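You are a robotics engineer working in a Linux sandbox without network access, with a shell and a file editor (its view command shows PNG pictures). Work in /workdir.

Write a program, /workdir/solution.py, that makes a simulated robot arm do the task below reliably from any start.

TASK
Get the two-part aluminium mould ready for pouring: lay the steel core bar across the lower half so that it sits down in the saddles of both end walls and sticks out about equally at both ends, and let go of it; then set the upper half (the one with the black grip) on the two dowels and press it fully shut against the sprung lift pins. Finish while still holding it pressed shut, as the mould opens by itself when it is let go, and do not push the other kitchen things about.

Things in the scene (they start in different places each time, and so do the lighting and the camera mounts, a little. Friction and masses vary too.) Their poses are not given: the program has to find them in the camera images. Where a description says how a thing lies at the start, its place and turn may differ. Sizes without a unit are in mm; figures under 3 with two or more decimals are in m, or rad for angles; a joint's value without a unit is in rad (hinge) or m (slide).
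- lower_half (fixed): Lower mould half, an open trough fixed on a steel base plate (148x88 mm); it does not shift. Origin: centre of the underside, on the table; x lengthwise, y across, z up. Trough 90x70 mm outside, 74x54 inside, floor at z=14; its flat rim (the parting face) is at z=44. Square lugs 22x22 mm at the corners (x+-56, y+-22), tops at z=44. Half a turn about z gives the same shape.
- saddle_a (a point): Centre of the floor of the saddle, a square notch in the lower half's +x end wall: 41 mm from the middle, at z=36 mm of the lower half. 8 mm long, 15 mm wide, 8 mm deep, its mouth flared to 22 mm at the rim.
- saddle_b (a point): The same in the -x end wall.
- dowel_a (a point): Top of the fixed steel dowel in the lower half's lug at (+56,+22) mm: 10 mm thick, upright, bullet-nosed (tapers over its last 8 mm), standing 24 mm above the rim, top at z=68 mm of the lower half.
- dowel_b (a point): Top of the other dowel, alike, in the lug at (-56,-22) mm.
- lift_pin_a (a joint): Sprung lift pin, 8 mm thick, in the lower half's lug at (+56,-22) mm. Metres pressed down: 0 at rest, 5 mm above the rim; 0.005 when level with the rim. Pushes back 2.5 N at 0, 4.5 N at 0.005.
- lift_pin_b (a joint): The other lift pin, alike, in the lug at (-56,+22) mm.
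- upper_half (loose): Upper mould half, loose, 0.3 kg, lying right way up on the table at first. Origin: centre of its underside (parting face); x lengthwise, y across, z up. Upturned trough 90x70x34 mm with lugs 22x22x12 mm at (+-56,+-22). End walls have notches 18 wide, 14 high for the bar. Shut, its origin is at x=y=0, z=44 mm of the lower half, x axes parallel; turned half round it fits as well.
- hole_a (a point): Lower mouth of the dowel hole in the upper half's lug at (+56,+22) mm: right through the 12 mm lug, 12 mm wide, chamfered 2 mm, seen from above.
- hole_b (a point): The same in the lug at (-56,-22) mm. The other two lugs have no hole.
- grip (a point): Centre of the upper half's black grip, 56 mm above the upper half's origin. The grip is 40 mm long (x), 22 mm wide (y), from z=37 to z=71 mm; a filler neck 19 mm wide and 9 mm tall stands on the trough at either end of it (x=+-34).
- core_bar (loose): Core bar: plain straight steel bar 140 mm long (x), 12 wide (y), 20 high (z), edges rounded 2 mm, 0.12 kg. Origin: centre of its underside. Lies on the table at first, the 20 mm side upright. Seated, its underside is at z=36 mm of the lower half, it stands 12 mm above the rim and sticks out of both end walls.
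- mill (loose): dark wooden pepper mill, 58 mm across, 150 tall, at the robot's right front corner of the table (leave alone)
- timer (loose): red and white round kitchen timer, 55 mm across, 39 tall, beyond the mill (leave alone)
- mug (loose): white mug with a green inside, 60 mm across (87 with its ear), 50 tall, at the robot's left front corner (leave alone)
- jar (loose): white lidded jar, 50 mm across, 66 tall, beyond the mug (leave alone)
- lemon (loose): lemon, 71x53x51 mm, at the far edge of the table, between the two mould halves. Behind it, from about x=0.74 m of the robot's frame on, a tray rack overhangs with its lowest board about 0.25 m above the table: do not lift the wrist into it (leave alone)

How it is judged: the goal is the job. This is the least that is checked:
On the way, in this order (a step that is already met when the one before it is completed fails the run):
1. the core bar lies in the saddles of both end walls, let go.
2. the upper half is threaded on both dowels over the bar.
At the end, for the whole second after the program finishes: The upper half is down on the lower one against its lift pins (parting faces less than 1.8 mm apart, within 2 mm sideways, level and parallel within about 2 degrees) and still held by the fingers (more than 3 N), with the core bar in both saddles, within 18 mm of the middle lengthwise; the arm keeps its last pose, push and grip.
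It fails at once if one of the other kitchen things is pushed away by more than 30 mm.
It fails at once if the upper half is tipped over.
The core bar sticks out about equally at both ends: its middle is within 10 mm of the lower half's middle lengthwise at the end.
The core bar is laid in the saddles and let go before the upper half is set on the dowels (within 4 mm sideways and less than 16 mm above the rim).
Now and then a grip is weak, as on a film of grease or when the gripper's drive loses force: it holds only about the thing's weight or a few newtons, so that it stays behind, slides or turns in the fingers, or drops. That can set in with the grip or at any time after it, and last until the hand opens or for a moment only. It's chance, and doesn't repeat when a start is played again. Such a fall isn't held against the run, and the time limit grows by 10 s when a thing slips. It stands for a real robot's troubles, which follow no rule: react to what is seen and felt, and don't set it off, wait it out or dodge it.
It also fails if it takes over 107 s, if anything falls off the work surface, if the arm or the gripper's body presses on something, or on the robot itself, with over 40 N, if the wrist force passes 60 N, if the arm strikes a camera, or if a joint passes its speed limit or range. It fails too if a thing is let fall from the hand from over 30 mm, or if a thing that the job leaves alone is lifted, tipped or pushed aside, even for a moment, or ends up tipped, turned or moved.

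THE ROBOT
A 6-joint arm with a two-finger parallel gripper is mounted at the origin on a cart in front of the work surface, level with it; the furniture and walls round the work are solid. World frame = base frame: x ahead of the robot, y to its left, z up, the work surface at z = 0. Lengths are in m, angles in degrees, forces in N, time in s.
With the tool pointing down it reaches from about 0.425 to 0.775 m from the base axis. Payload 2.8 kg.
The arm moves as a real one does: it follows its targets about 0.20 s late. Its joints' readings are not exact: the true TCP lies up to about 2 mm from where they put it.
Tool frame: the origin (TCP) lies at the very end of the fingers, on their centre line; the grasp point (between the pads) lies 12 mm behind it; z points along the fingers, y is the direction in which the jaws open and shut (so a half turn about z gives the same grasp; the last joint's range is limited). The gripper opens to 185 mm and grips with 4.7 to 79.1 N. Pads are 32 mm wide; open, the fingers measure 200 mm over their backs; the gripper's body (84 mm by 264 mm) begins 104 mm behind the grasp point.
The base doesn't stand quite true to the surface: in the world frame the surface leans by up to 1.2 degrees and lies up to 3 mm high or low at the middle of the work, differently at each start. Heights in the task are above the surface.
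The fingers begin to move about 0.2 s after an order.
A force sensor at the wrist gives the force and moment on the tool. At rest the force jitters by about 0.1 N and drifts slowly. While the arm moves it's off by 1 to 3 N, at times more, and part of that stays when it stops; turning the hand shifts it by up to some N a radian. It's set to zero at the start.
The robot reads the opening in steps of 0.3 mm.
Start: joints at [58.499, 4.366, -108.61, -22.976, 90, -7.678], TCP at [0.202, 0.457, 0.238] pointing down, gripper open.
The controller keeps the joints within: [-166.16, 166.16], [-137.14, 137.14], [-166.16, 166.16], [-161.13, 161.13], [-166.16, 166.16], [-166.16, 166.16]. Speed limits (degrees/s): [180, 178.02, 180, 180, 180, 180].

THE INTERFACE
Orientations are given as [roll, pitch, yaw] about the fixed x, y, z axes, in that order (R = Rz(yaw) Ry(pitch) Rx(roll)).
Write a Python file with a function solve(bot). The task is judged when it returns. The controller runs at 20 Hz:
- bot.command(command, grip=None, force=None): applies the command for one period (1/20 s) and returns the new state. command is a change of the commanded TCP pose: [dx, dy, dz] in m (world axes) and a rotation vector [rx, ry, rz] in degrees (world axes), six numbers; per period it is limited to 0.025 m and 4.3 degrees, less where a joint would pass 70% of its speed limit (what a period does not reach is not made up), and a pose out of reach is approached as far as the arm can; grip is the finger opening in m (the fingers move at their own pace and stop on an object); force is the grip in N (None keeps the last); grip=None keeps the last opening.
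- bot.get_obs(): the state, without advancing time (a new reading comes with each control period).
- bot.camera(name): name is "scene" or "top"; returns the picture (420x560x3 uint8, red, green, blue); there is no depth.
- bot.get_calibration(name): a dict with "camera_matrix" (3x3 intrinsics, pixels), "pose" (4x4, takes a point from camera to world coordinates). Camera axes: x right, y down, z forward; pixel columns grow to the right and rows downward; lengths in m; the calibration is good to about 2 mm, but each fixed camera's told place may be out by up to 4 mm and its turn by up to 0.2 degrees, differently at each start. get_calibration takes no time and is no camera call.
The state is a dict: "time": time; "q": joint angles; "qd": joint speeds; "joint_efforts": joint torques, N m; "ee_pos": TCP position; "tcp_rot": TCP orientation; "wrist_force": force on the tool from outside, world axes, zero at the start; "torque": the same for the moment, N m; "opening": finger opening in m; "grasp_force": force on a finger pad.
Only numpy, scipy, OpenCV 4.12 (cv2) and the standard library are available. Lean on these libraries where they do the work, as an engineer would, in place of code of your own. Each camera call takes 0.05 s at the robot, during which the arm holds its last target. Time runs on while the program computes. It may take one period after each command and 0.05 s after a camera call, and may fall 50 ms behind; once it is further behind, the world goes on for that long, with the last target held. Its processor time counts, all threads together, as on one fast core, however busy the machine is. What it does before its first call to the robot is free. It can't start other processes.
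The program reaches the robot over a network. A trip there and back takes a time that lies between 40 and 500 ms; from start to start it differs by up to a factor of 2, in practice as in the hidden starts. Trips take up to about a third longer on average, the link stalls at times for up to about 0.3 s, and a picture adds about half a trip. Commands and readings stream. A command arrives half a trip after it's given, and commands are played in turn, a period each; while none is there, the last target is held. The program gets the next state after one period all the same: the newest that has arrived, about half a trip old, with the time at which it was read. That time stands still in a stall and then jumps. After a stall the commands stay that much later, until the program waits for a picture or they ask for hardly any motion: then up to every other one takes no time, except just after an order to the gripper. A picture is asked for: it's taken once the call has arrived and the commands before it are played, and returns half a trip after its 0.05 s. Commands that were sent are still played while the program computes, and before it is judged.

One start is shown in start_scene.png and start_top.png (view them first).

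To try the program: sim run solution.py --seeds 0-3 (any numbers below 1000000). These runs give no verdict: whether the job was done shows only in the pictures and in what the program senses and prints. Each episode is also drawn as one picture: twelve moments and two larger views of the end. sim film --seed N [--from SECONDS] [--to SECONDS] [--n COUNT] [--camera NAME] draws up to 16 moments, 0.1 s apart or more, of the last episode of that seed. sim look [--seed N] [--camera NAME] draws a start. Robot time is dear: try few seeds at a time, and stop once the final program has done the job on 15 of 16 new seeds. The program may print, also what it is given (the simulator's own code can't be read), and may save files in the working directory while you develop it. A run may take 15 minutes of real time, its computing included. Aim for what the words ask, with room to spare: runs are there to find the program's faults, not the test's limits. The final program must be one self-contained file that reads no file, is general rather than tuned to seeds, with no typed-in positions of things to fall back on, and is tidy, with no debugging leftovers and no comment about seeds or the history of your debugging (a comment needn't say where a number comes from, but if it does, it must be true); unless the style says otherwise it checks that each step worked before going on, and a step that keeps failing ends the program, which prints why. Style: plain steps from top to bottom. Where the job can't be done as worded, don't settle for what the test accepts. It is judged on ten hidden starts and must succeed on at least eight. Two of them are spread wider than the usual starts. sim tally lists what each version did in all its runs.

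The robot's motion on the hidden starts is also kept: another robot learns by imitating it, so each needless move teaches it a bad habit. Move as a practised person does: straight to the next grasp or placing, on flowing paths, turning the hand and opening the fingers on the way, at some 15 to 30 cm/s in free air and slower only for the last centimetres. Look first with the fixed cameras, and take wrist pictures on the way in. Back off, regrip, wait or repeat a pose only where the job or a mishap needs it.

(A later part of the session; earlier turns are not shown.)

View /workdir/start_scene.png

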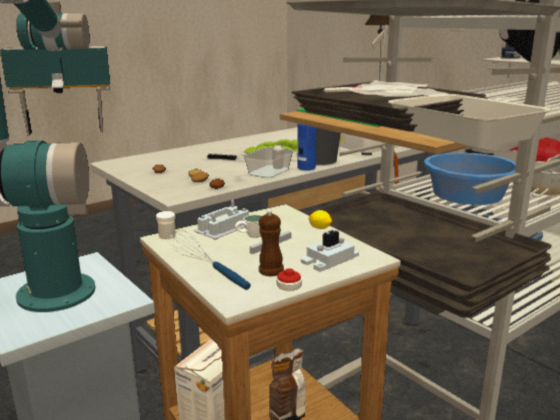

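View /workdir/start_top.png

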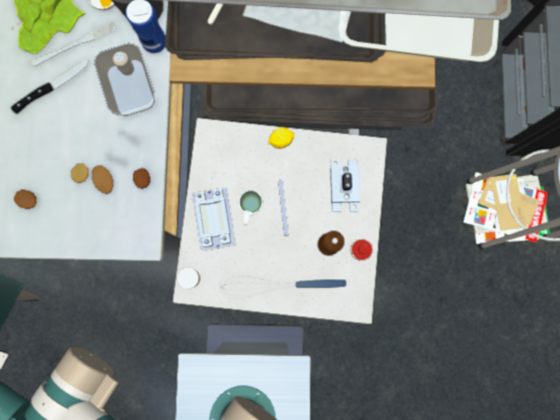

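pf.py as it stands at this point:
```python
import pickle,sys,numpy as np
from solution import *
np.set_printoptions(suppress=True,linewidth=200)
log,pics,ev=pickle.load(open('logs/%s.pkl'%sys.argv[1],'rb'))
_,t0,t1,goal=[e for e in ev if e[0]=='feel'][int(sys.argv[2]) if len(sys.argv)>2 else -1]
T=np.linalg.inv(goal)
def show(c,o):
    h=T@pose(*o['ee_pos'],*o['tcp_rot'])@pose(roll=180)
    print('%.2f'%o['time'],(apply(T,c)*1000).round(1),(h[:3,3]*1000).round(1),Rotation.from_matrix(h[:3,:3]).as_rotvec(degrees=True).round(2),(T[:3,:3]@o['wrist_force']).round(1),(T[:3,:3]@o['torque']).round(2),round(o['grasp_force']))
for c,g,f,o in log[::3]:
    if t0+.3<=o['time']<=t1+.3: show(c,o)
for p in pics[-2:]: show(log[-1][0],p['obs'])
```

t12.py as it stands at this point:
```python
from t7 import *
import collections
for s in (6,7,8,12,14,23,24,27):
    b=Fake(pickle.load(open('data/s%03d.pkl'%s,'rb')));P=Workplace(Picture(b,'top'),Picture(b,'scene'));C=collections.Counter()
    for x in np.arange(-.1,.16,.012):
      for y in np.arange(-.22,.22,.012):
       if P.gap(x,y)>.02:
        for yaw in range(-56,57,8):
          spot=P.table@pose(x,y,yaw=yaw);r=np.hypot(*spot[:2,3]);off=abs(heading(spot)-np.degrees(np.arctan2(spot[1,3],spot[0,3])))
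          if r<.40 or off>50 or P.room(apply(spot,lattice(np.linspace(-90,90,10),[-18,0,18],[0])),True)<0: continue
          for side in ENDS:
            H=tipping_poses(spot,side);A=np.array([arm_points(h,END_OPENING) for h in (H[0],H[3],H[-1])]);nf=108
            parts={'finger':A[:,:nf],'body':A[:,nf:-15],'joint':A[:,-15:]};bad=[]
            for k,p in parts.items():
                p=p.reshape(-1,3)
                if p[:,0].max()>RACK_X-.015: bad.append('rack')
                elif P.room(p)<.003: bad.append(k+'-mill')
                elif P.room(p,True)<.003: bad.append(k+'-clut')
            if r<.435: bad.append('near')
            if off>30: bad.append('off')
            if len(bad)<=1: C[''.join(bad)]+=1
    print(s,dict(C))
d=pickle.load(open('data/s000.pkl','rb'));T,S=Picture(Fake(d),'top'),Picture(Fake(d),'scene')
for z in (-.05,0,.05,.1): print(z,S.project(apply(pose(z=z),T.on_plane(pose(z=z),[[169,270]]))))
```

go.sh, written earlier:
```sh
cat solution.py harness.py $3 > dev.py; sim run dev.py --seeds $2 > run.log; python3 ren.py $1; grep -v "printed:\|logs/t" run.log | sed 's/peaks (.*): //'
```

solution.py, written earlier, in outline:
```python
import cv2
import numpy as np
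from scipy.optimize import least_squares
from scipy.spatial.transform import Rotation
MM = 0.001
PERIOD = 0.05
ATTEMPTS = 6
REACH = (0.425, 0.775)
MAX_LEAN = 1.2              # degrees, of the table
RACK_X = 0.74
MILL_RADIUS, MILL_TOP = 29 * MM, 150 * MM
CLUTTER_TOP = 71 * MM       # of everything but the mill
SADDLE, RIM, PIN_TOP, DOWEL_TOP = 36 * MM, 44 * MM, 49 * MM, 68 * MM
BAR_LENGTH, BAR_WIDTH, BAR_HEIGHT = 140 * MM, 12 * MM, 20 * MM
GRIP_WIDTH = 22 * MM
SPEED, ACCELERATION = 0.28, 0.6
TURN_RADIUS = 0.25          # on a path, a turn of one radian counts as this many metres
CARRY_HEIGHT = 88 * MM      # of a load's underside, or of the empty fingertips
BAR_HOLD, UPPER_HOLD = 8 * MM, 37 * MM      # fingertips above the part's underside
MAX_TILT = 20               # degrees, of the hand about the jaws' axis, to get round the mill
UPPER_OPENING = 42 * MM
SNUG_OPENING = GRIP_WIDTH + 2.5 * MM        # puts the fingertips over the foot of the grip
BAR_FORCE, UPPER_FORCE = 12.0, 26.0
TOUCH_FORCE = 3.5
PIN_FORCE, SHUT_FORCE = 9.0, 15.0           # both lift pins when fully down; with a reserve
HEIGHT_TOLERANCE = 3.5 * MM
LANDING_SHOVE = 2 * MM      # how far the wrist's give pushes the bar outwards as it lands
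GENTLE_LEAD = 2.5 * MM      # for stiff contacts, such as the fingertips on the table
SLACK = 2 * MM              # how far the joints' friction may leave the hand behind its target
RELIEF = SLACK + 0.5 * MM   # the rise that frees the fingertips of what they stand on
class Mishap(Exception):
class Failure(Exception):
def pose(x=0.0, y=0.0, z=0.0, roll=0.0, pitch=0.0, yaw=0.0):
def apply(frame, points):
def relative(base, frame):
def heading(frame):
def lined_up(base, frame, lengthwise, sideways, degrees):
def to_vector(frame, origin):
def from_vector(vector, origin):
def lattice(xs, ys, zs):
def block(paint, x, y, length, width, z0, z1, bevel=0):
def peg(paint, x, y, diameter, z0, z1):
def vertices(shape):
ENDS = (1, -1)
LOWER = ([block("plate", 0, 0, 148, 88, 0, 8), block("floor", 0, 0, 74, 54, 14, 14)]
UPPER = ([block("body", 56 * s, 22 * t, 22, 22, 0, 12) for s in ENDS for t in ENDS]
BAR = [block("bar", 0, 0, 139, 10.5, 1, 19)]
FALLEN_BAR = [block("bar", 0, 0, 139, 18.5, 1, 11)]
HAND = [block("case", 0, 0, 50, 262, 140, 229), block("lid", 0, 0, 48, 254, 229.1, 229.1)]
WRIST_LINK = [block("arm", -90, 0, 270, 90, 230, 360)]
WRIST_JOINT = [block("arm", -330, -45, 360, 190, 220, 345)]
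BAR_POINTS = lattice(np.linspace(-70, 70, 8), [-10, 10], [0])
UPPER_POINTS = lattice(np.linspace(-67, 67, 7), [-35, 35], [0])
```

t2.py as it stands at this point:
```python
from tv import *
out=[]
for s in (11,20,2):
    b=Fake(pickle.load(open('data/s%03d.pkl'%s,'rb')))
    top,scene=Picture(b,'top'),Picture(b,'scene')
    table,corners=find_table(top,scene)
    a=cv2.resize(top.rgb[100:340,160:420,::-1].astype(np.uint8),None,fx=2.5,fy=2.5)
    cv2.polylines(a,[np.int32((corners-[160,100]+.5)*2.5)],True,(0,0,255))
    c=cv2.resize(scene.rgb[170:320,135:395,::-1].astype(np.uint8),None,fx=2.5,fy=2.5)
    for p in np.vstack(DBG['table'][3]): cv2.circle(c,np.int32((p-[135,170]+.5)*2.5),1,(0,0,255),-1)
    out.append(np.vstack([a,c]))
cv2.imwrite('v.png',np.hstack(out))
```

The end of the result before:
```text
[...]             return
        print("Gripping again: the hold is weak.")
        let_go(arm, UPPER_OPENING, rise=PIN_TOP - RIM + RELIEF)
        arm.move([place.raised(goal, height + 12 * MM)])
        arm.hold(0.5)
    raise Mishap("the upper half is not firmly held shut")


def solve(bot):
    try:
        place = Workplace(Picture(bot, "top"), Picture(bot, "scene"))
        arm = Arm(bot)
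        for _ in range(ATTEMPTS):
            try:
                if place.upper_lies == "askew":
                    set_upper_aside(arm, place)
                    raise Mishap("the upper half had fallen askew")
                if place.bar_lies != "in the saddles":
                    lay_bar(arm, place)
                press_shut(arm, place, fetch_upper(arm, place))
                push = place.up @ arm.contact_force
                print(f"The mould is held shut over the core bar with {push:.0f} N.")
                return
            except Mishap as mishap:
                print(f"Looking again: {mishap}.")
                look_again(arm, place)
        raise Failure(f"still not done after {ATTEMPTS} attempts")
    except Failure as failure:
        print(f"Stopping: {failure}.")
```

```bash
cd /workdir && awk 'length>100{print FNR": "$0}' solution.py
```

```text
379:         step = np.linalg.solve(weighted @ jacobian.T + 50 * np.eye(3), weighted @ error[used].ravel())
448:         rough = search(picture, np.maximum(metal, black) * around, self.table @ pose(z=0.03), 128, 68)
453:             flanks = [picture.silhouette([block("", 0, 24 * s, 40, 8, 34, 34)], grip, 0) for s in ENDS]
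501:         usable = ~(picture.silhouette(WRIST_LINK, link, 2) | picture.silhouette(WRIST_JOINT, link, 2))
535:         options = sorted(((slide, lean) for slide in slides for lean in range(-MAX_TILT, MAX_TILT + 1, 5)),
672:                 level += np.clip(height - 2 * MM - trim - level, -10 * MM * PERIOD, 20 * MM * PERIOD)
680:                 speed = np.clip((level - floor) / 0.1, 0 if touched is None else -top_speed, top_speed)
720:     arm.move(route + [place.raised(hand, above)], end_speed=0.02 if above else 0, on_the_way=opening)
809:     options = sorted((np.hypot(x - bar[0, 3], y - bar[1, 3]) + abs(yaw - heading(bar)) * MM, x, y, yaw)
815:         if (np.hypot(*spot[:2, 3]) > REACH[0] + 0.01 and place.room(apply(spot, footprint), True) >= 0
954:     if not (place.bar_is_seated(picture, visible) if in_view else place.bar_lies == "in the saddles"):
977:         pins_down = abs(height) < HEIGHT_TOLERANCE or (height > 0 and stroke > 0.7 * (PIN_TOP - RIM))
```

```bash
cd /workdir && cat > e.py <<'EOF'
exec(open('ed.py').read())
rep('''        step = np.linalg.solve(weighted @ jacobian.T + 50 * np.eye(3), weighted @ error[used].ravel())
        step = np.clip(step, -3, 3)
''','''        normal = weighted @ jacobian.T + 50 * np.eye(3)
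        step = np.clip(np.linalg.solve(normal, weighted @ error[used].ravel()), -3, 3)
''')
rep('''        rough = search(picture, np.maximum(metal, black) * around, self.table @ pose(z=0.03), 128, 68)
''','''        evidence = np.maximum(metal, black) * around
        rough = search(picture, evidence, self.table @ pose(z=0.03), 128, 68)
''')
rep('''grip, 0) for s in ENDS]''','''grip, 0)
                      for s in ENDS]''')
rep('''        usable = ~(picture.silhouette(WRIST_LINK, link, 2) | picture.silhouette(WRIST_JOINT, link, 2))
''','''        usable = ~picture.silhouette(WRIST_LINK, link, 2)
        usable &= ~picture.silhouette(WRIST_JOINT, link, 2)
''')
rep('''        options = sorted(((slide, lean) for slide in slides for lean in range(-MAX_TILT, MAX_TILT + 1, 5)),
''','''        leans = range(-MAX_TILT, MAX_TILT + 1, 5)
        options = sorted(((slide, lean) for slide in slides for lean in leans),
''')
rep('''                level += np.clip(height - 2 * MM - trim - level, -10 * MM * PERIOD, 20 * MM * PERIOD)
''','''                floor = height - 2 * MM - trim
                level += np.clip(floor - level, -10 * MM * PERIOD, 20 * MM * PERIOD)
''')
rep('''                speed = np.clip((level - floor) / 0.1, 0 if touched is None else -top_speed, top_speed)
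                level -= speed * PERIOD
''','''                retreat_speed = 0 if touched is None else top_speed
                level -= np.clip((level - floor) / 0.1, -retreat_speed, top_speed) * PERIOD
''')
rep('''    arm.move(route + [place.raised(hand, above)], end_speed=0.02 if above else 0, on_the_way=opening)
''','''    route.append(place.raised(hand, above))
    arm.move(route, end_speed=0.02 if above else 0, on_the_way=opening)
''')
rep('''    options = sorted((np.hypot(x - bar[0, 3], y - bar[1, 3]) + abs(yaw - heading(bar)) * MM, x, y, yaw)
''','''    bar_x, bar_y, bar_yaw = bar[0, 3], bar[1, 3], heading(bar)
    options = sorted((np.hypot(x - bar_x, y - bar_y) + abs(yaw - bar_yaw) * MM, x, y, yaw)
''')
rep('''REACH[0] + 0.01 and place.room''','''REACH[0] + 0.01
                and place.room''')
rep('''    if not (place.bar_is_seated(picture, visible) if in_view else place.bar_lies == "in the saddles"):
''','''    felt_seated = place.bar_lies == "in the saddles"
    if not (place.bar_is_seated(picture, visible) if in_view else felt_seated):
''')
rep('''        pins_down = abs(height) < HEIGHT_TOLERANCE or (height > 0 and stroke > 0.7 * (PIN_TOP - RIM))
        if not pins_down:
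''','''        full_stroke = height > 0 and stroke > 0.7 * (PIN_TOP - RIM)
        if abs(height) > HEIGHT_TOLERANCE and not full_stroke:
''')
save()
EOF
python3 e.py; awk 'length>100{print FNR": "$0}' solution.py; sim run solution.py --seeds 100-103
```

```text
seed 100: stopped at 107.01 s: out of time (107.01 s, 1.37 s of it while the program computed)
  peaks (forces smoothed over 0.04 s; joint_speed as a share of its limit): {'wrist_N': 18.21, 'joint_speed': 0.31}
  printed:
    Looking again: the upper half did not go all the way down.
    Looking again: the upper half had fallen askew.
    Looking again: the upper half did not go all the way down.
    Looking again: the upper half had fallen askew.
seed 101: ran (67.62 s, 2.0 s of it while the program computed)
  peaks (forces smoothed over 0.04 s; joint_speed as a share of its limit): {'wrist_N': 24.97, 'joint_speed': 0.3}
  printed:
    Looking again: the bar is not known to lie in the saddles.
    Looking again: the bar is not known to lie in the saddles.
    Looking again: the bar is not known to lie in the saddles.
    Looking again: the bar is not known to lie in the saddles.
    Looking again: the bar is not known to lie in the saddles.
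    Looking again: the bar is not known to lie in the saddles.
    Stopping: still not done after 6 attempts.
seed 102: ran (22.53 s, 0.6 s of it while the program computed)
  peaks (forces smoothed over 0.04 s; joint_speed as a share of its limit): {'wrist_N': 22.14, 'joint_speed': 0.27}
  printed:
    The mould is held shut over the core bar with 20 N.
seed 103: ran (23.65 s, 0.68 s of it while the program computed)
  peaks (forces smoothed over 0.04 s; joint_speed as a share of its limit): {'wrist_N': 21.1, 'joint_speed': 0.31}
  printed:
    The mould is held shut over the core bar with 21 N.
seed 100 drawn, picture: /workdir/pics/film_81_100.png
seed 101 drawn, picture: /workdir/pics/film_81_101.png
seed 102 drawn, picture: /workdir/pics/film_81_102.png
seed 103 drawn, picture: /workdir/pics/film_81_103.png
4 run
```

View /workdir/pics/film_81_100.png

View /workdir/pics/film_81_101.png

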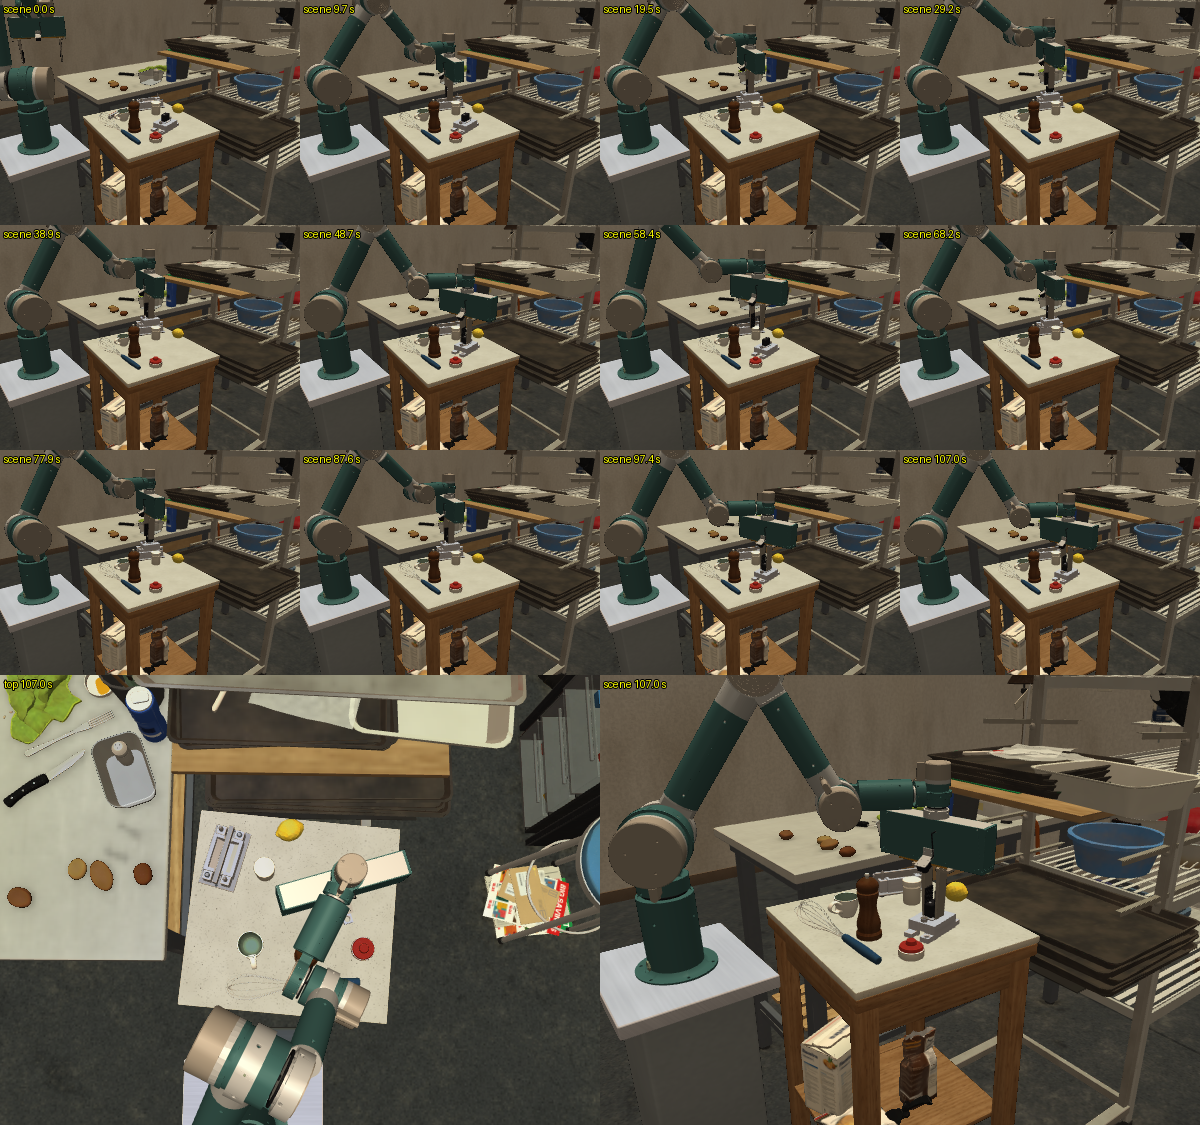

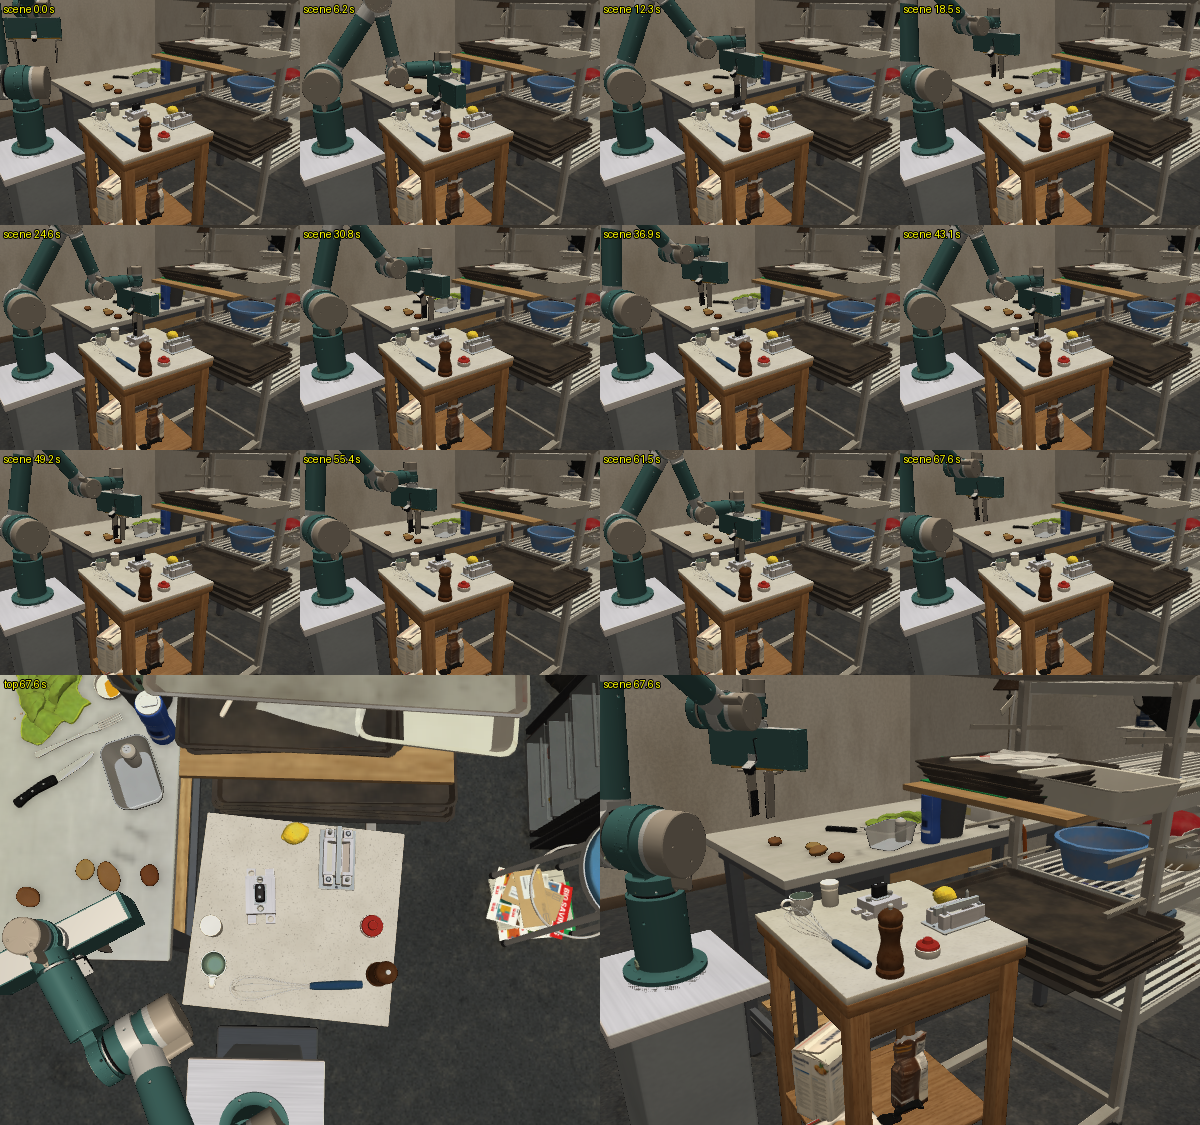

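```bash
cd /workdir && echo "ATTEMPTS=1" > i6.py && sh go.sh k 100-101 i6.py; python3 pf.py k100 | cut -c1-140
```

```text
seed 100: ran (28.11 s, 0.75 s of it while the program computed)
  {'wrist_N': 19.75, 'joint_speed': 0.31}
      survey: upper on the table [ 0.514 -0.188] 15 bar upright [0.423 0.079] 21
      hand [-0.9 -5.8] -0.19 m0.99 at [0.42 0.08]
      feel t=7.1..9.0 h=0.2 stroke=0.0 Fend [-1.4 -0.   3.4] maxlat 1.4 off [0.7 0.5] grip 12.0
      hand [-0.9 -5.5] -0.07 m0.99 at [0.61 0.08]
      feel t=12.0..13.2 h=1.7 stroke=0.0 Fend [-0.8  0.8  5.5] maxlat 1.1 off [ 0.8 -0. ] grip 2.0
      hand [-0.7 -5. ] -0.03 m0.99 at [ 0.52 -0.18]
      fit bar [-0.7 -0.1] 0.0 m0.95
      fit fallen [ 0.1 -2.6] -0.0 m0.59
      feel t=16.3..21.4 h=-4.8 stroke=3.7 Fend [-1.4  1.7 16.9] maxlat 4.2 off [0.5 0.7] grip 48.4
    Looking again: the upper half did not go all the way down.
      survey: upper askew [0.613 0.069] -15 bar in the saddles [0.423 0.079] 21
    Stopping: still not done after 1 attempts.
      end force [-1.6  1.2  0.8] -> [-1.1  0.3  0.1] grip 0.0
seed 101: ran (21.97 s, 0.79 s of it while the program computed)
  {'wrist_N': 24.53, 'joint_speed': 0.3}
      survey: upper on the table [0.525 0.021] 4 bar upright [ 0.476 -0.123] -8
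      hand [-0.4  0.7] -0.05 m0.99 at [ 0.48 -0.12]
      feel t=7.7..9.7 h=-0.4 stroke=0.0 Fend [-1.3  0.5  5.9] maxlat 1.5 off [ 0.7 -0.1] grip 12.0
      hand [0.3 0.8] -0.03 m1.00 at [ 0.62 -0.18]
      feel t=12.3..14.1 h=-2.6 stroke=0.0 Fend [-1.2 -0.3  3.8] maxlat 1.3 off [0.2 0.3] grip 2.4
      hand [-0.6  0.8] -0.05 m0.99 at [0.53 0.02]
      fit bar [2.  0.4] 0.1 m0.23
    Looking again: the bar is not known to lie in the saddles.
      fit upper [-0.2  1.3] -1.6 m0.98
      fit bar [2.  0.4] 0.1 m0.86
      fit fallen [0.3 2.7] 0.1 m0.37
      survey: upper on the table [0.527 0.021] 3 bar in the saddles [ 0.626 -0.182] -1
    Stopping: still not done after 1 attempts.
      end force [0.3 0.1 0.3] -> [ 1.6  0.1 -0. ] grip 0.0
seed 100 drawn, picture: /workdir/pics/film_83_100.png
seed 101 drawn, picture: /workdir/pics/film_83_101.png
2 run
16.62 [ 0.  -0.  27.6] [-0.4 -9.6 41.2] [-0.18 -0.12  0.72] [-2.1  2.1 -1.7] [ 0.07 -0.05 -0.02] 49
16.77 [ 0.1  0.  25.1] [-1.2 -3.8 34.2] [-0.19  0.16  0.12] [-2.5  0.8 -3. ] [-0.02 -0.01 -0.02] 49
16.93 [ 0.1  0.  24.3] [ 0.4 -1.2 31.8] [-0.08 -0.08 -0.02] [-2.8  1.1 -2.3] [-0.03 -0.01 -0.02] 49
17.07 [ 0.1 -0.  23. ] [ 1.8  0.1 30.6] [ 0.01 -0.3  -0.02] [-3.   0.7 -2.4] [-0.05 -0.01 -0.02] 49
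17.22 [ 0.  -0.  21.6] [ 1.9  0.7 28.5] [ 0.03 -0.32 -0.01] [-2.3  0.8 -2.6] [-0.04 -0.01 -0.02] 49
17.38 [ 0.1  0.  19. ] [ 0.8  0.6 25.9] [-0.   -0.18  0.  ] [-2.8  0.6 -2.6] [-0.04  0.01 -0.02] 49
17.52 [ 0.1  0.  17. ] [ 0.5  0.6 24.4] [-0.01 -0.15  0.  ] [-2.8  0.7 -2.6] [-0.04  0.01 -0.02] 49
17.67 [ 0.  -0.  15.4] [ 0.4  0.6 22.9] [-0.01 -0.14  0.  ] [-2.5  0.7 -2.1] [-0.04  0.   -0.02] 49
17.82 [ 0.  -0.  13.4] [ 0.2  0.5 20.4] [-0.01 -0.12  0.  ] [-2.5  0.8 -2.2] [-0.03 -0.01 -0.02] 49
17.98 [ 0.   0.  11.1] [ 0.1  0.5 18. ] [-0.02 -0.1   0.  ] [-3.   0.7 -2.3] [-0.03  0.   -0.03] 49
18.12 [ 0.  -0.   9.1] [ 0.2  0.5 16.5] [-0.01 -0.12  0.  ] [-2.7  0.8 -2.4] [-0.05 -0.   -0.03] 49
18.28 [0.  0.  7.4] [ 0.2  0.5 14.5] [-0.01 -0.12  0.  ] [-2.6  0.3 -2.5] [-0.03 -0.01 -0.02] 49
18.43 [0.  0.  5.3] [ 0.2  0.6 12.3] [-0.   -0.13  0.01] [-2.5  0.7 -2.3] [ 0.11 -0.11 -0.01] 49
18.57 [-0.  -0.   3.3] [ 0.3  0.8 10.5] [ 0.03 -0.13  0.02] [-2.   1.8 -2.3] [ 0.33 -0.21  0.01] 49
18.72 [-0.  -0.   1.7] [0.3 0.9 8.9] [ 0.03 -0.14  0.02] [-1.8  2.4 -2.2] [ 0.43 -0.29 -0.01] 49
18.88 [-0.  -0.   0.2] [0.2 0.9 6.6] [ 0.03 -0.13  0.  ] [-1.5  2.7 -2.2] [ 0.56 -0.36  0.01] 48
19.03 [-0.  -0.  -0.8] [0.2 0.8 4.6] [ 0.03 -0.13  0.  ] [-1.3  3.1 -2. ] [ 0.7  -0.44  0.  ] 48
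19.16 [-0.  0. -1.] [0.2 0.8 3.2] [ 0.03 -0.13  0.  ] [-1.   3.8 -2.2] [ 0.81 -0.49  0.01] 48
19.32 [-0.   0.  -1.6] [0.2 0.8 1.5] [ 0.04 -0.13  0.  ] [-0.8  3.9 -1.9] [ 0.91 -0.56  0.02] 48
19.47 [-0.1  0.  -2.9] [0.2 0.8 0.5] [ 0.03 -0.13  0.01] [-1.7  3.5 -0.1] [ 0.69 -0.38  0.02] 47
19.63 [-0.2 -0.  -3.5] [0.2 0.8 0.2] [ 0.04 -0.14  0.  ] [-1.9  2.8  0.2] [ 0.52 -0.35  0.02] 47
19.77 [-0.3 -0.  -4. ] [ 0.3  0.7 -0.5] [ 0.03 -0.14  0.  ] [-1.9  3.   0.6] [ 0.5  -0.36  0.01] 47
19.93 [-0.6 -0.1 -4.6] [ 0.3  0.7 -1.4] [ 0.04 -0.16  0.  ] [-2.3  2.1  3.5] [ 0.33 -0.11 -0.01] 48
20.08 [-0.6 -0.2 -5.2] [ 0.3  0.7 -2.1] [ 0.04 -0.18 -0.01] [-2.   2.2  4. ] [ 0.38 -0.27  0.05] 48
20.22 [-0.7 -0.2 -5.8] [ 0.3  0.7 -2.6] [ 0.04 -0.18 -0.02] [-1.7  2.4  4.3] [ 0.42 -0.4   0.05] 48
20.37 [-0.7 -0.2 -6.4] [ 0.2  0.6 -3.1] [ 0.05 -0.2  -0.02] [-0.3  3.3  4.7] [ 0.7  -0.73  0.06] 48
20.52 [-0.7 -0.2 -6.8] [ 0.2  0.7 -3.6] [ 0.05 -0.22 -0.01] [0.1 3.5 5.4] [ 0.72 -0.92  0.02] 48
20.68 [-0.7 -0.2 -7.4] [ 0.1  0.7 -4.1] [ 0.03 -0.23  0.  ] [0.2 3.3 5.9] [ 0.67 -0.9  -0.  ] 48
20.83 [-0.9 -0.2 -7.9] [ 0.1  0.7 -4.5] [ 0.03 -0.25  0.01] [-2.8  2.4  9.7] [ 0.3  -0.15 -0.  ] 48
20.98 [-1.1 -0.3 -6.6] [ 0.2  0.7 -4.6] [ 0.01 -0.29  0.02] [-4.7  2.1 11.7] [ 0.14  0.14 -0.01] 48
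21.12 [-1.1 -0.3 -6.7] [ 0.5  0.7 -4.8] [-0.   -0.34  0.02] [-5.2  1.5 13.5] [-0.05  0.23 -0.02] 48
21.27 [-1.1 -0.3 -6.8] [ 0.5  0.7 -4.9] [-0.01 -0.37  0.03] [-4.3  1.9 14.4] [ 0.03 -0.07 -0.01] 48
21.43 [-1.1 -0.3 -6.9] [ 0.5  0.7 -4.8] [-0.   -0.37  0.03] [-4.4  2.  14.3] [ 0.03 -0.06 -0.01] 48
21.58 [ 0.5  0.7 -2.3] [ 0.5  0.7 -4.8] [-0.   -0.37  0.03] [-4.2  1.9 14.3] [ 0.03 -0.05 -0.02] 48
21.73 [ 0.5  0.7 -2.3] [ 0.5  0.7 -4.9] [-0.01 -0.37  0.03] [-4.2  1.9 14.5] [ 0.04 -0.06 -0.01] 48
26.23 [-299.6  174.5  109.3] [-299.8  174.5  109.4] [-1.12 -0.42 45.63] [-1.2 -0.2 -0.1] [-0.01  0.   -0.  ] 0
26.68 [-299.6  174.5  109.3] [-299.5  175.   110.1] [-1.08 -0.49 45.64] [-1.1 -0.   0.1] [-0.02  0.01 -0.02] 0
```

```bash
cd /workdir && cat t7.py; ls *.py; cat > t12.py <<'EOF'
import pickle,sys,numpy as np,cv2
from solution import *
import solution as S
class B:
    def __init__(s,p): s.p=p
    def camera(s,n): return s.p[n]
    def get_calibration(s,n): return s.p[n+'_cal']
log,pics,ev=pickle.load(open('logs/k101.pkl','rb'))
place=Workplace(Picture(B(pics[0]),'top'),Picture(B(pics[1]),'scene'))
p=pics[4]; o=p['obs']; pic=place.match_exposure(Picture(B(p),'top'))
hand=pose(*o['ee_pos'],*o['tcp_rot'])@pose(roll=180)
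vis=place.sight_hand(pic,hand,o['q'][0])
a=p['top'].copy(); b=a.copy(); b[~vis]=b[~vis]//2+np.uint8([100,0,0])
print(vis[pic.silhouette(BAR, place.lower @ pose(z=SADDLE))].mean())
im=np.hstack([x[110:330,190:410] for x in (pics[0]['top'],a,b)])
im=cv2.resize(im,None,fx=2.5,fy=2.5,interpolation=cv2.INTER_NEAREST)
log,pics,ev=pickle.load(open('logs/k100.pkl','rb'))
ep=S.edge_points; E=[]
def spy(im,*a):
    r=ep(im,*a); E.append(r); return r
S.edge_points=spy
top,scene=Picture(B(pics[0]),'top'),Picture(B(pics[1]),'scene')
place=Workplace(top,scene)
print(Rotation.from_matrix(place.table[:3,:3]).as_euler('xyz',degrees=True))
def ov(img,pts,x0,y0,w,h,k):
    v=cv2.resize(img[y0:y0+h,x0:x0+w],None,fx=k,fy=k,interpolation=cv2.INTER_CUBIC)
    for q in np.vstack(pts): cv2.circle(v,tuple(int(round(t)) for t in (q-[x0,y0]+.5)*k-.5),1,(255,0,0),-1)
    return v
v1=ov(pics[0]['top'],E[:4],160,115,250,240,3); v2=ov(pics[1]['scene'],E[4:],140,150,300,187,4)
cv2.imwrite('v.png',im[...,::-1]); cv2.imwrite('v1.png',v1[...,::-1]); cv2.imwrite('v2.png',v2[...,::-1])
EOF
python3 t12.py
```

View /workdir/v.png

View /workdir/v1.png

View /workdir/v2.png

```text
import pickle,glob,time,sys
from solution import *
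import solution
np.set_printoptions(suppress=True,precision=2,linewidth=200)
class Fake:
    def __init__(s,d): s.d=d
    def camera(s,n): return s.d[n]
    def get_calibration(s,n): return s.d[n+'_cal']
M=[];_f=solution.fit
def f2(*a):
    r=_f(*a);M.append(round(float(r[1]),2));return r
solution.fit=f2
if __name__=='__main__':
  out=[]
  for f in sorted(glob.glob('data/s*.pkl')):
    b=Fake(pickle.load(open(f,'rb')));t0=time.process_time();M.clear()
    P=Workplace(Picture(b,'top'),Picture(b,'scene'));t1=time.process_time()
    seat=P.lower@pose(z=SADDLE)
    g=P.choose_grasp(P.bar,seat,BAR_HOLD,.036,range(-15,16,5),True);h=P.choose_grasp(P.upper,P.lower@pose(z=RIM),UPPER_HOLD,.042,[0])
    r=P.route(P.upper@h,P.lower@pose(z=RIM)@h,.132,.022,UPPER_POINTS-[0,0,.044])
    r2=P.route(P.bar@g,seat@g,.096,.012,BAR_POINTS-[0,0,.008])
    pit=lambda g:int(round(np.degrees(np.arcsin(g[0,2]))))
    print(f[6:9],M,P.bar_lies,P.upper_lies,P.mill[:2,3],'bar',g[0,3],pit(g),round(P.room(arm_points(P.bar@g,.036),True)*1000),'up',pit(h),round(P.room(arm_points(P.upper@h,.042))*1000),round(P.height(r[0]),3),round(P.height(r2[0]),3),round(t1-t0,2),round(time.process_time()-t1,2))
    im=P.view.plan_view(P.view.rgb,P.table);im[P.gaps==0]=im[P.gaps==0]*[1,.5,.5]
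    for p in arm_points(P.bar@g,.036):
        q=apply(np.linalg.inv(P.table),p)
        if q[2]<.17: cv2.circle(im,np.int32(np.round(q[:2]/CELL+CELLS/2)),0,(0,0,255),-1)
    cv2.circle(im,np.int32(np.round(relative(P.table,P.mill)[:2,3]/CELL+CELLS/2)),10,(0,255,0),1)
    out.append(im.transpose(1,0,2)[::-1,::-1,::-1])
  cv2.imwrite('v.png',cv2.resize(np.vstack([np.hstack(out[i:i+7]) for i in range(0,28,7)]).astype(np.uint8),None,fx=1.55,fy=1.55))
ba.py
d.py
dev.py
e.py
ed.py
grab.py
harness.py
i1.py
i2.py
i3.py
i4.py
i5.py
i6.py
inj.py
k.py
m.py
main1.py
pf.py
pl.py
probe.py
ren.py
sol_v15.py
solution.py
t10.py
t11.py
t12.py
t13.py
t2.py
t3.py
t4.py
t5.py
t6.py
t7.py
t8.py
t9.py
tv.py
view.py
vision.py
1.0
[1.07693938 0.68841141 0.        ]
```

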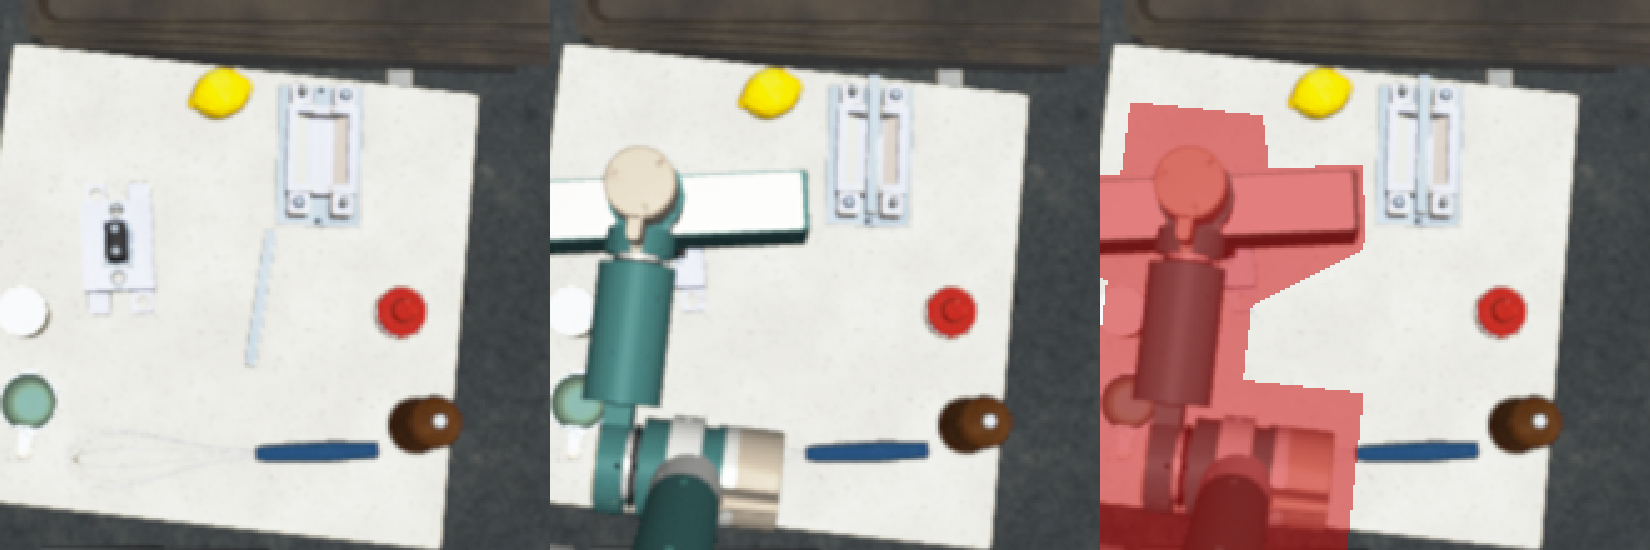

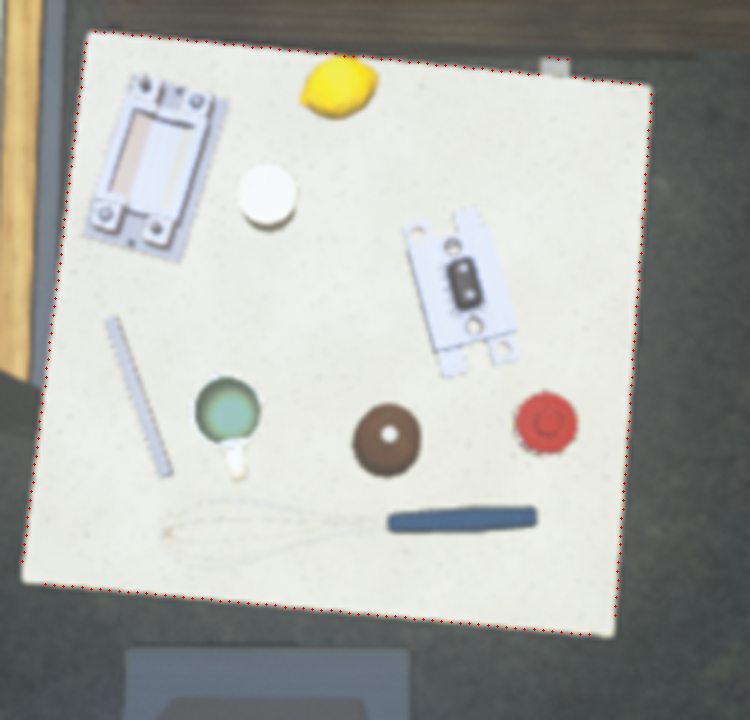

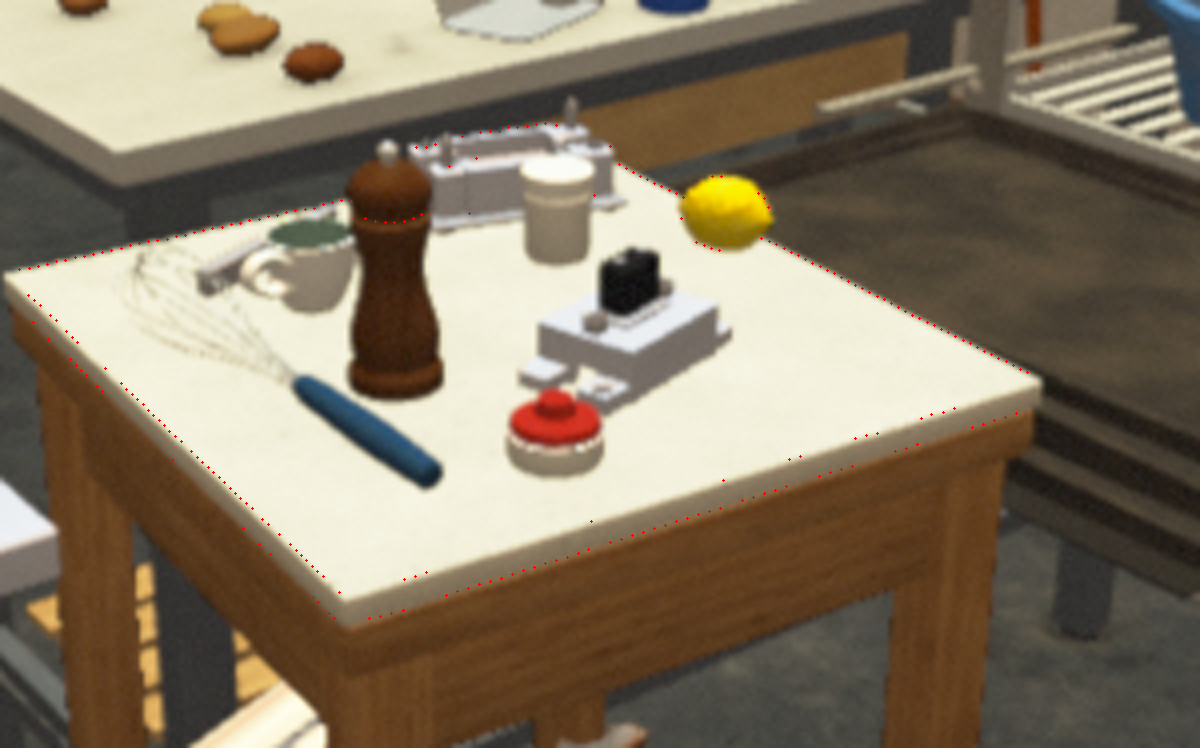

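```bash
cd /workdir && cat grab.py ren.py; ls data | head -40
```

```text
import pickle, time
def solve(bot):
    d={'obs':bot.get_obs()}
    for n in ('top','scene'):
        d[n]=bot.camera(n); d[n+'_cal']=bot.get_calibration(n)
    f='data/t%d.pkl'%time.time_ns(); print(f)
    pickle.dump(d,open(f,'wb'))
import re,os,sys
for s,f in re.findall(r'seed (\d+): .*?(logs/t\d+.pkl)',open('run.log').read(),re.S):
    if os.path.exists(f): os.rename(f,'logs/%s%03d.pkl'%(sys.argv[1],int(s)))
s000.pkl
s001.pkl
s002.pkl
s003.pkl
s004.pkl
s005.pkl
s006.pkl
s007.pkl
s008.pkl
s009.pkl
s010.pkl
s011.pkl
s012.pkl
s013.pkl
s014.pkl
s015.pkl
s016.pkl
s017.pkl
s018.pkl
s019.pkl
s020.pkl
s021.pkl
s022.pkl
s023.pkl
s024.pkl
s025.pkl
s026.pkl
s027.pkl
```

```bash
cd /workdir && sim run grab.py --seeds 200-226 > run.log; python3 - <<'EOF'
import re,os,pickle
for s,f in re.findall(r'seed (\d+): .*?(data/t\d+.pkl)',open('run.log').read(),re.S): os.rename(f,'data/s%03d.pkl'%int(s))
for s in (100,101):
    log,pics,ev=pickle.load(open('logs/k%d.pkl'%s,'rb')); pickle.dump({**pics[1],**pics[0]},open('data/s%d.pkl'%s,'wb'))
EOF
ls data | wc -l; sed -i "s/for f in sorted(glob.glob('data\/s\*.pkl')):/for f in sorted(glob.glob('data\/s*.pkl'))[int(sys.argv[1]):][:28]:/" t7.py; OMP_NUM_THREADS=1 python3 t7.py 28
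```

View /workdir/v.png

```text
57
100 [0.98, 0.92, -1540.14, -663.49, 0.96, 0.85] upright on the table [ 0.38 -0.12] bar 0.0 0 9 up 0 39 0.132 0.096 0.53 0.01
101 [0.98, 0.9, -322357.97, -549707.88, 0.87, 0.81] upright on the table [ 0.35 -0.28] bar 0.0 0 40 up 0 85 0.132 0.096 0.45 0.01
200 [0.98, 0.9, -778.68, -470.32, 0.94, 0.89] upright on the table [ 0.4  -0.28] bar 0.0 0 19 up 0 34 0.132 0.096 0.46 0.01
201 [0.98, 0.9, -637.92, -239.09, 0.85, 0.75] upright on the table [ 0.36 -0.27] bar 0.0 0 34 up 0 74 0.132 0.096 0.49 0.01
202 [0.98, 0.92, -2762.77, -2886.25, 0.94, 0.84] upright on the table [ 0.36 -0.27] bar 0.0 0 39 up 0 77 0.132 0.096 0.5 0.01
203 [0.99, 0.9, -62366.42, -18441.38, 0.92, 0.75] upright on the table [ 0.38 -0.26] bar 0.0 0 14 up 0 85 0.132 0.096 0.52 0.01
204 [0.99, 0.89, -864.04, -166.07, 0.93, 0.88] upright on the table [ 0.36 -0.28] bar 0.0 0 50 up 0 66 0.132 0.096 0.48 0.01
205 [0.99, 0.88, -606.14, -879.23, 0.89, 0.78] upright on the table [ 0.4  -0.19] bar 0.0 0 15 up 0 67 0.132 0.096 0.53 0.01
206 [0.98, 0.86, -518.99, -434.57, 0.92, 0.84] upright on the table [ 0.37 -0.27] bar 0.0 0 50 up 0 101 0.132 0.096 0.5 0.01
207 [0.98, 0.87, -771.66, -466.11, 0.71, 0.7] upright on the table [ 0.35 -0.28] bar 0.0 0 6 up 0 81 0.132 0.096 0.51 0.01
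208 [0.98, 0.93, -2009.77, -2436.11, 0.93, 0.78] upright on the table [ 0.36 -0.28] bar 0.0 0 33 up 0 85 0.132 0.096 0.52 0.01
209 [0.98, 0.93, -1553.72, -1396.47, 0.91, 0.52] upright on the table [ 0.36 -0.26] bar 0.0 0 35 up 0 156 0.132 0.096 0.52 0.01
210 [0.99, 0.87, -2484.58, -3248.89, 0.96, 0.81] upright on the table [ 0.43 -0.12] bar 0.0 20 0 up 0 26 0.209 0.096 0.5 0.02
211 [0.98, 0.91, -1349.22, -1795.37, 0.9, 0.74] upright on the table [ 0.45 -0.18] bar 0.0 0 6 up 0 31 0.132 0.096 0.51 0.01
212 [0.97, 0.95, -381.77, -577.39, 0.87, 0.84] upright on the table [ 0.36 -0.28] bar 0.0 0 41 up 0 76 0.132 0.096 0.52 0.01
213 [0.98, 0.94, -1961.51, -2302.1, 0.95, 0.52] upright on the table [ 0.4  -0.18] bar 0.0 0 13 up -10 4 0.132 0.096 0.51 0.01
214 [0.98, 0.92, -2699.96, -1244.93, 0.91, 0.85] upright on the table [ 0.28 -0.26] bar 0.0 0 50 up 0 107 0.132 0.096 0.5 0.01
215 [0.97, 0.9, -1115.51, -895.68, 0.88, 0.73] upright on the table [ 0.36 -0.25] bar 0.0 0 9 up 0 99 0.132 0.096 0.49 0.01
216 [0.99, 0.87, -1699.1, -2556.89, 0.92, 0.64] upright on the table [ 0.36 -0.25] bar 0.0 0 16 up 0 47 0.132 0.096 0.51 0.01
217 [0.99, 0.92, -816.96, -781.91, 0.97, 0.82] upright on the table [ 0.37 -0.27] bar 0.0 0 16 up 0 56 0.132 0.096 0.51 0.01
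218 [0.98, 0.91, -191.8, -80.57, 0.97, 0.84] upright on the table [ 0.36 -0.27] bar 0.0 0 24 up 0 57 0.132 0.096 0.53 0.01
219 [0.98, 0.82, -386.03, -228.62, 0.89, 0.82] upright on the table [ 0.37 -0.27] bar 0.0 0 3 up 0 86 0.132 0.096 0.51 0.01
220 [0.98, 0.9, -471.14, -553.38, 0.92, 0.69] upright on the table [ 0.36 -0.26] bar 0.0 0 23 up 0 118 0.132 0.096 0.5 0.01
221 [0.98, 0.93, -348.89, -160.59, 0.91, 0.82] upright on the table [ 0.5  -0.15] bar 0.015 20 -1 up 0 52 0.209 0.096 0.5 0.03
222 [0.98, 0.91, -1567.31, -1062.81, 0.97, 0.85] upright on the table [ 0.35 -0.27] bar 0.0 0 12 up 0 87 0.132 0.096 0.5 0.01
223 [0.98, 0.91, -757.32, -461.15, 0.85, 0.73] upright on the table [ 0.36 -0.26] bar 0.0 0 30 up 0 41 0.132 0.096 0.51 0.01
224 [0.98, 0.93, -1046.44, -897.38, 0.94, 0.86] upright on the table [ 0.36 -0.28] bar 0.0 0 7 up 0 85 0.132 0.096 0.51 0.01
225 [0.99, 0.89, -1926.34, -431.02, 0.9, 0.8] upright on the table [ 0.36 -0.26] bar 0.0 0 25 up 0 59 0.132 0.096 0.52 0.01
```

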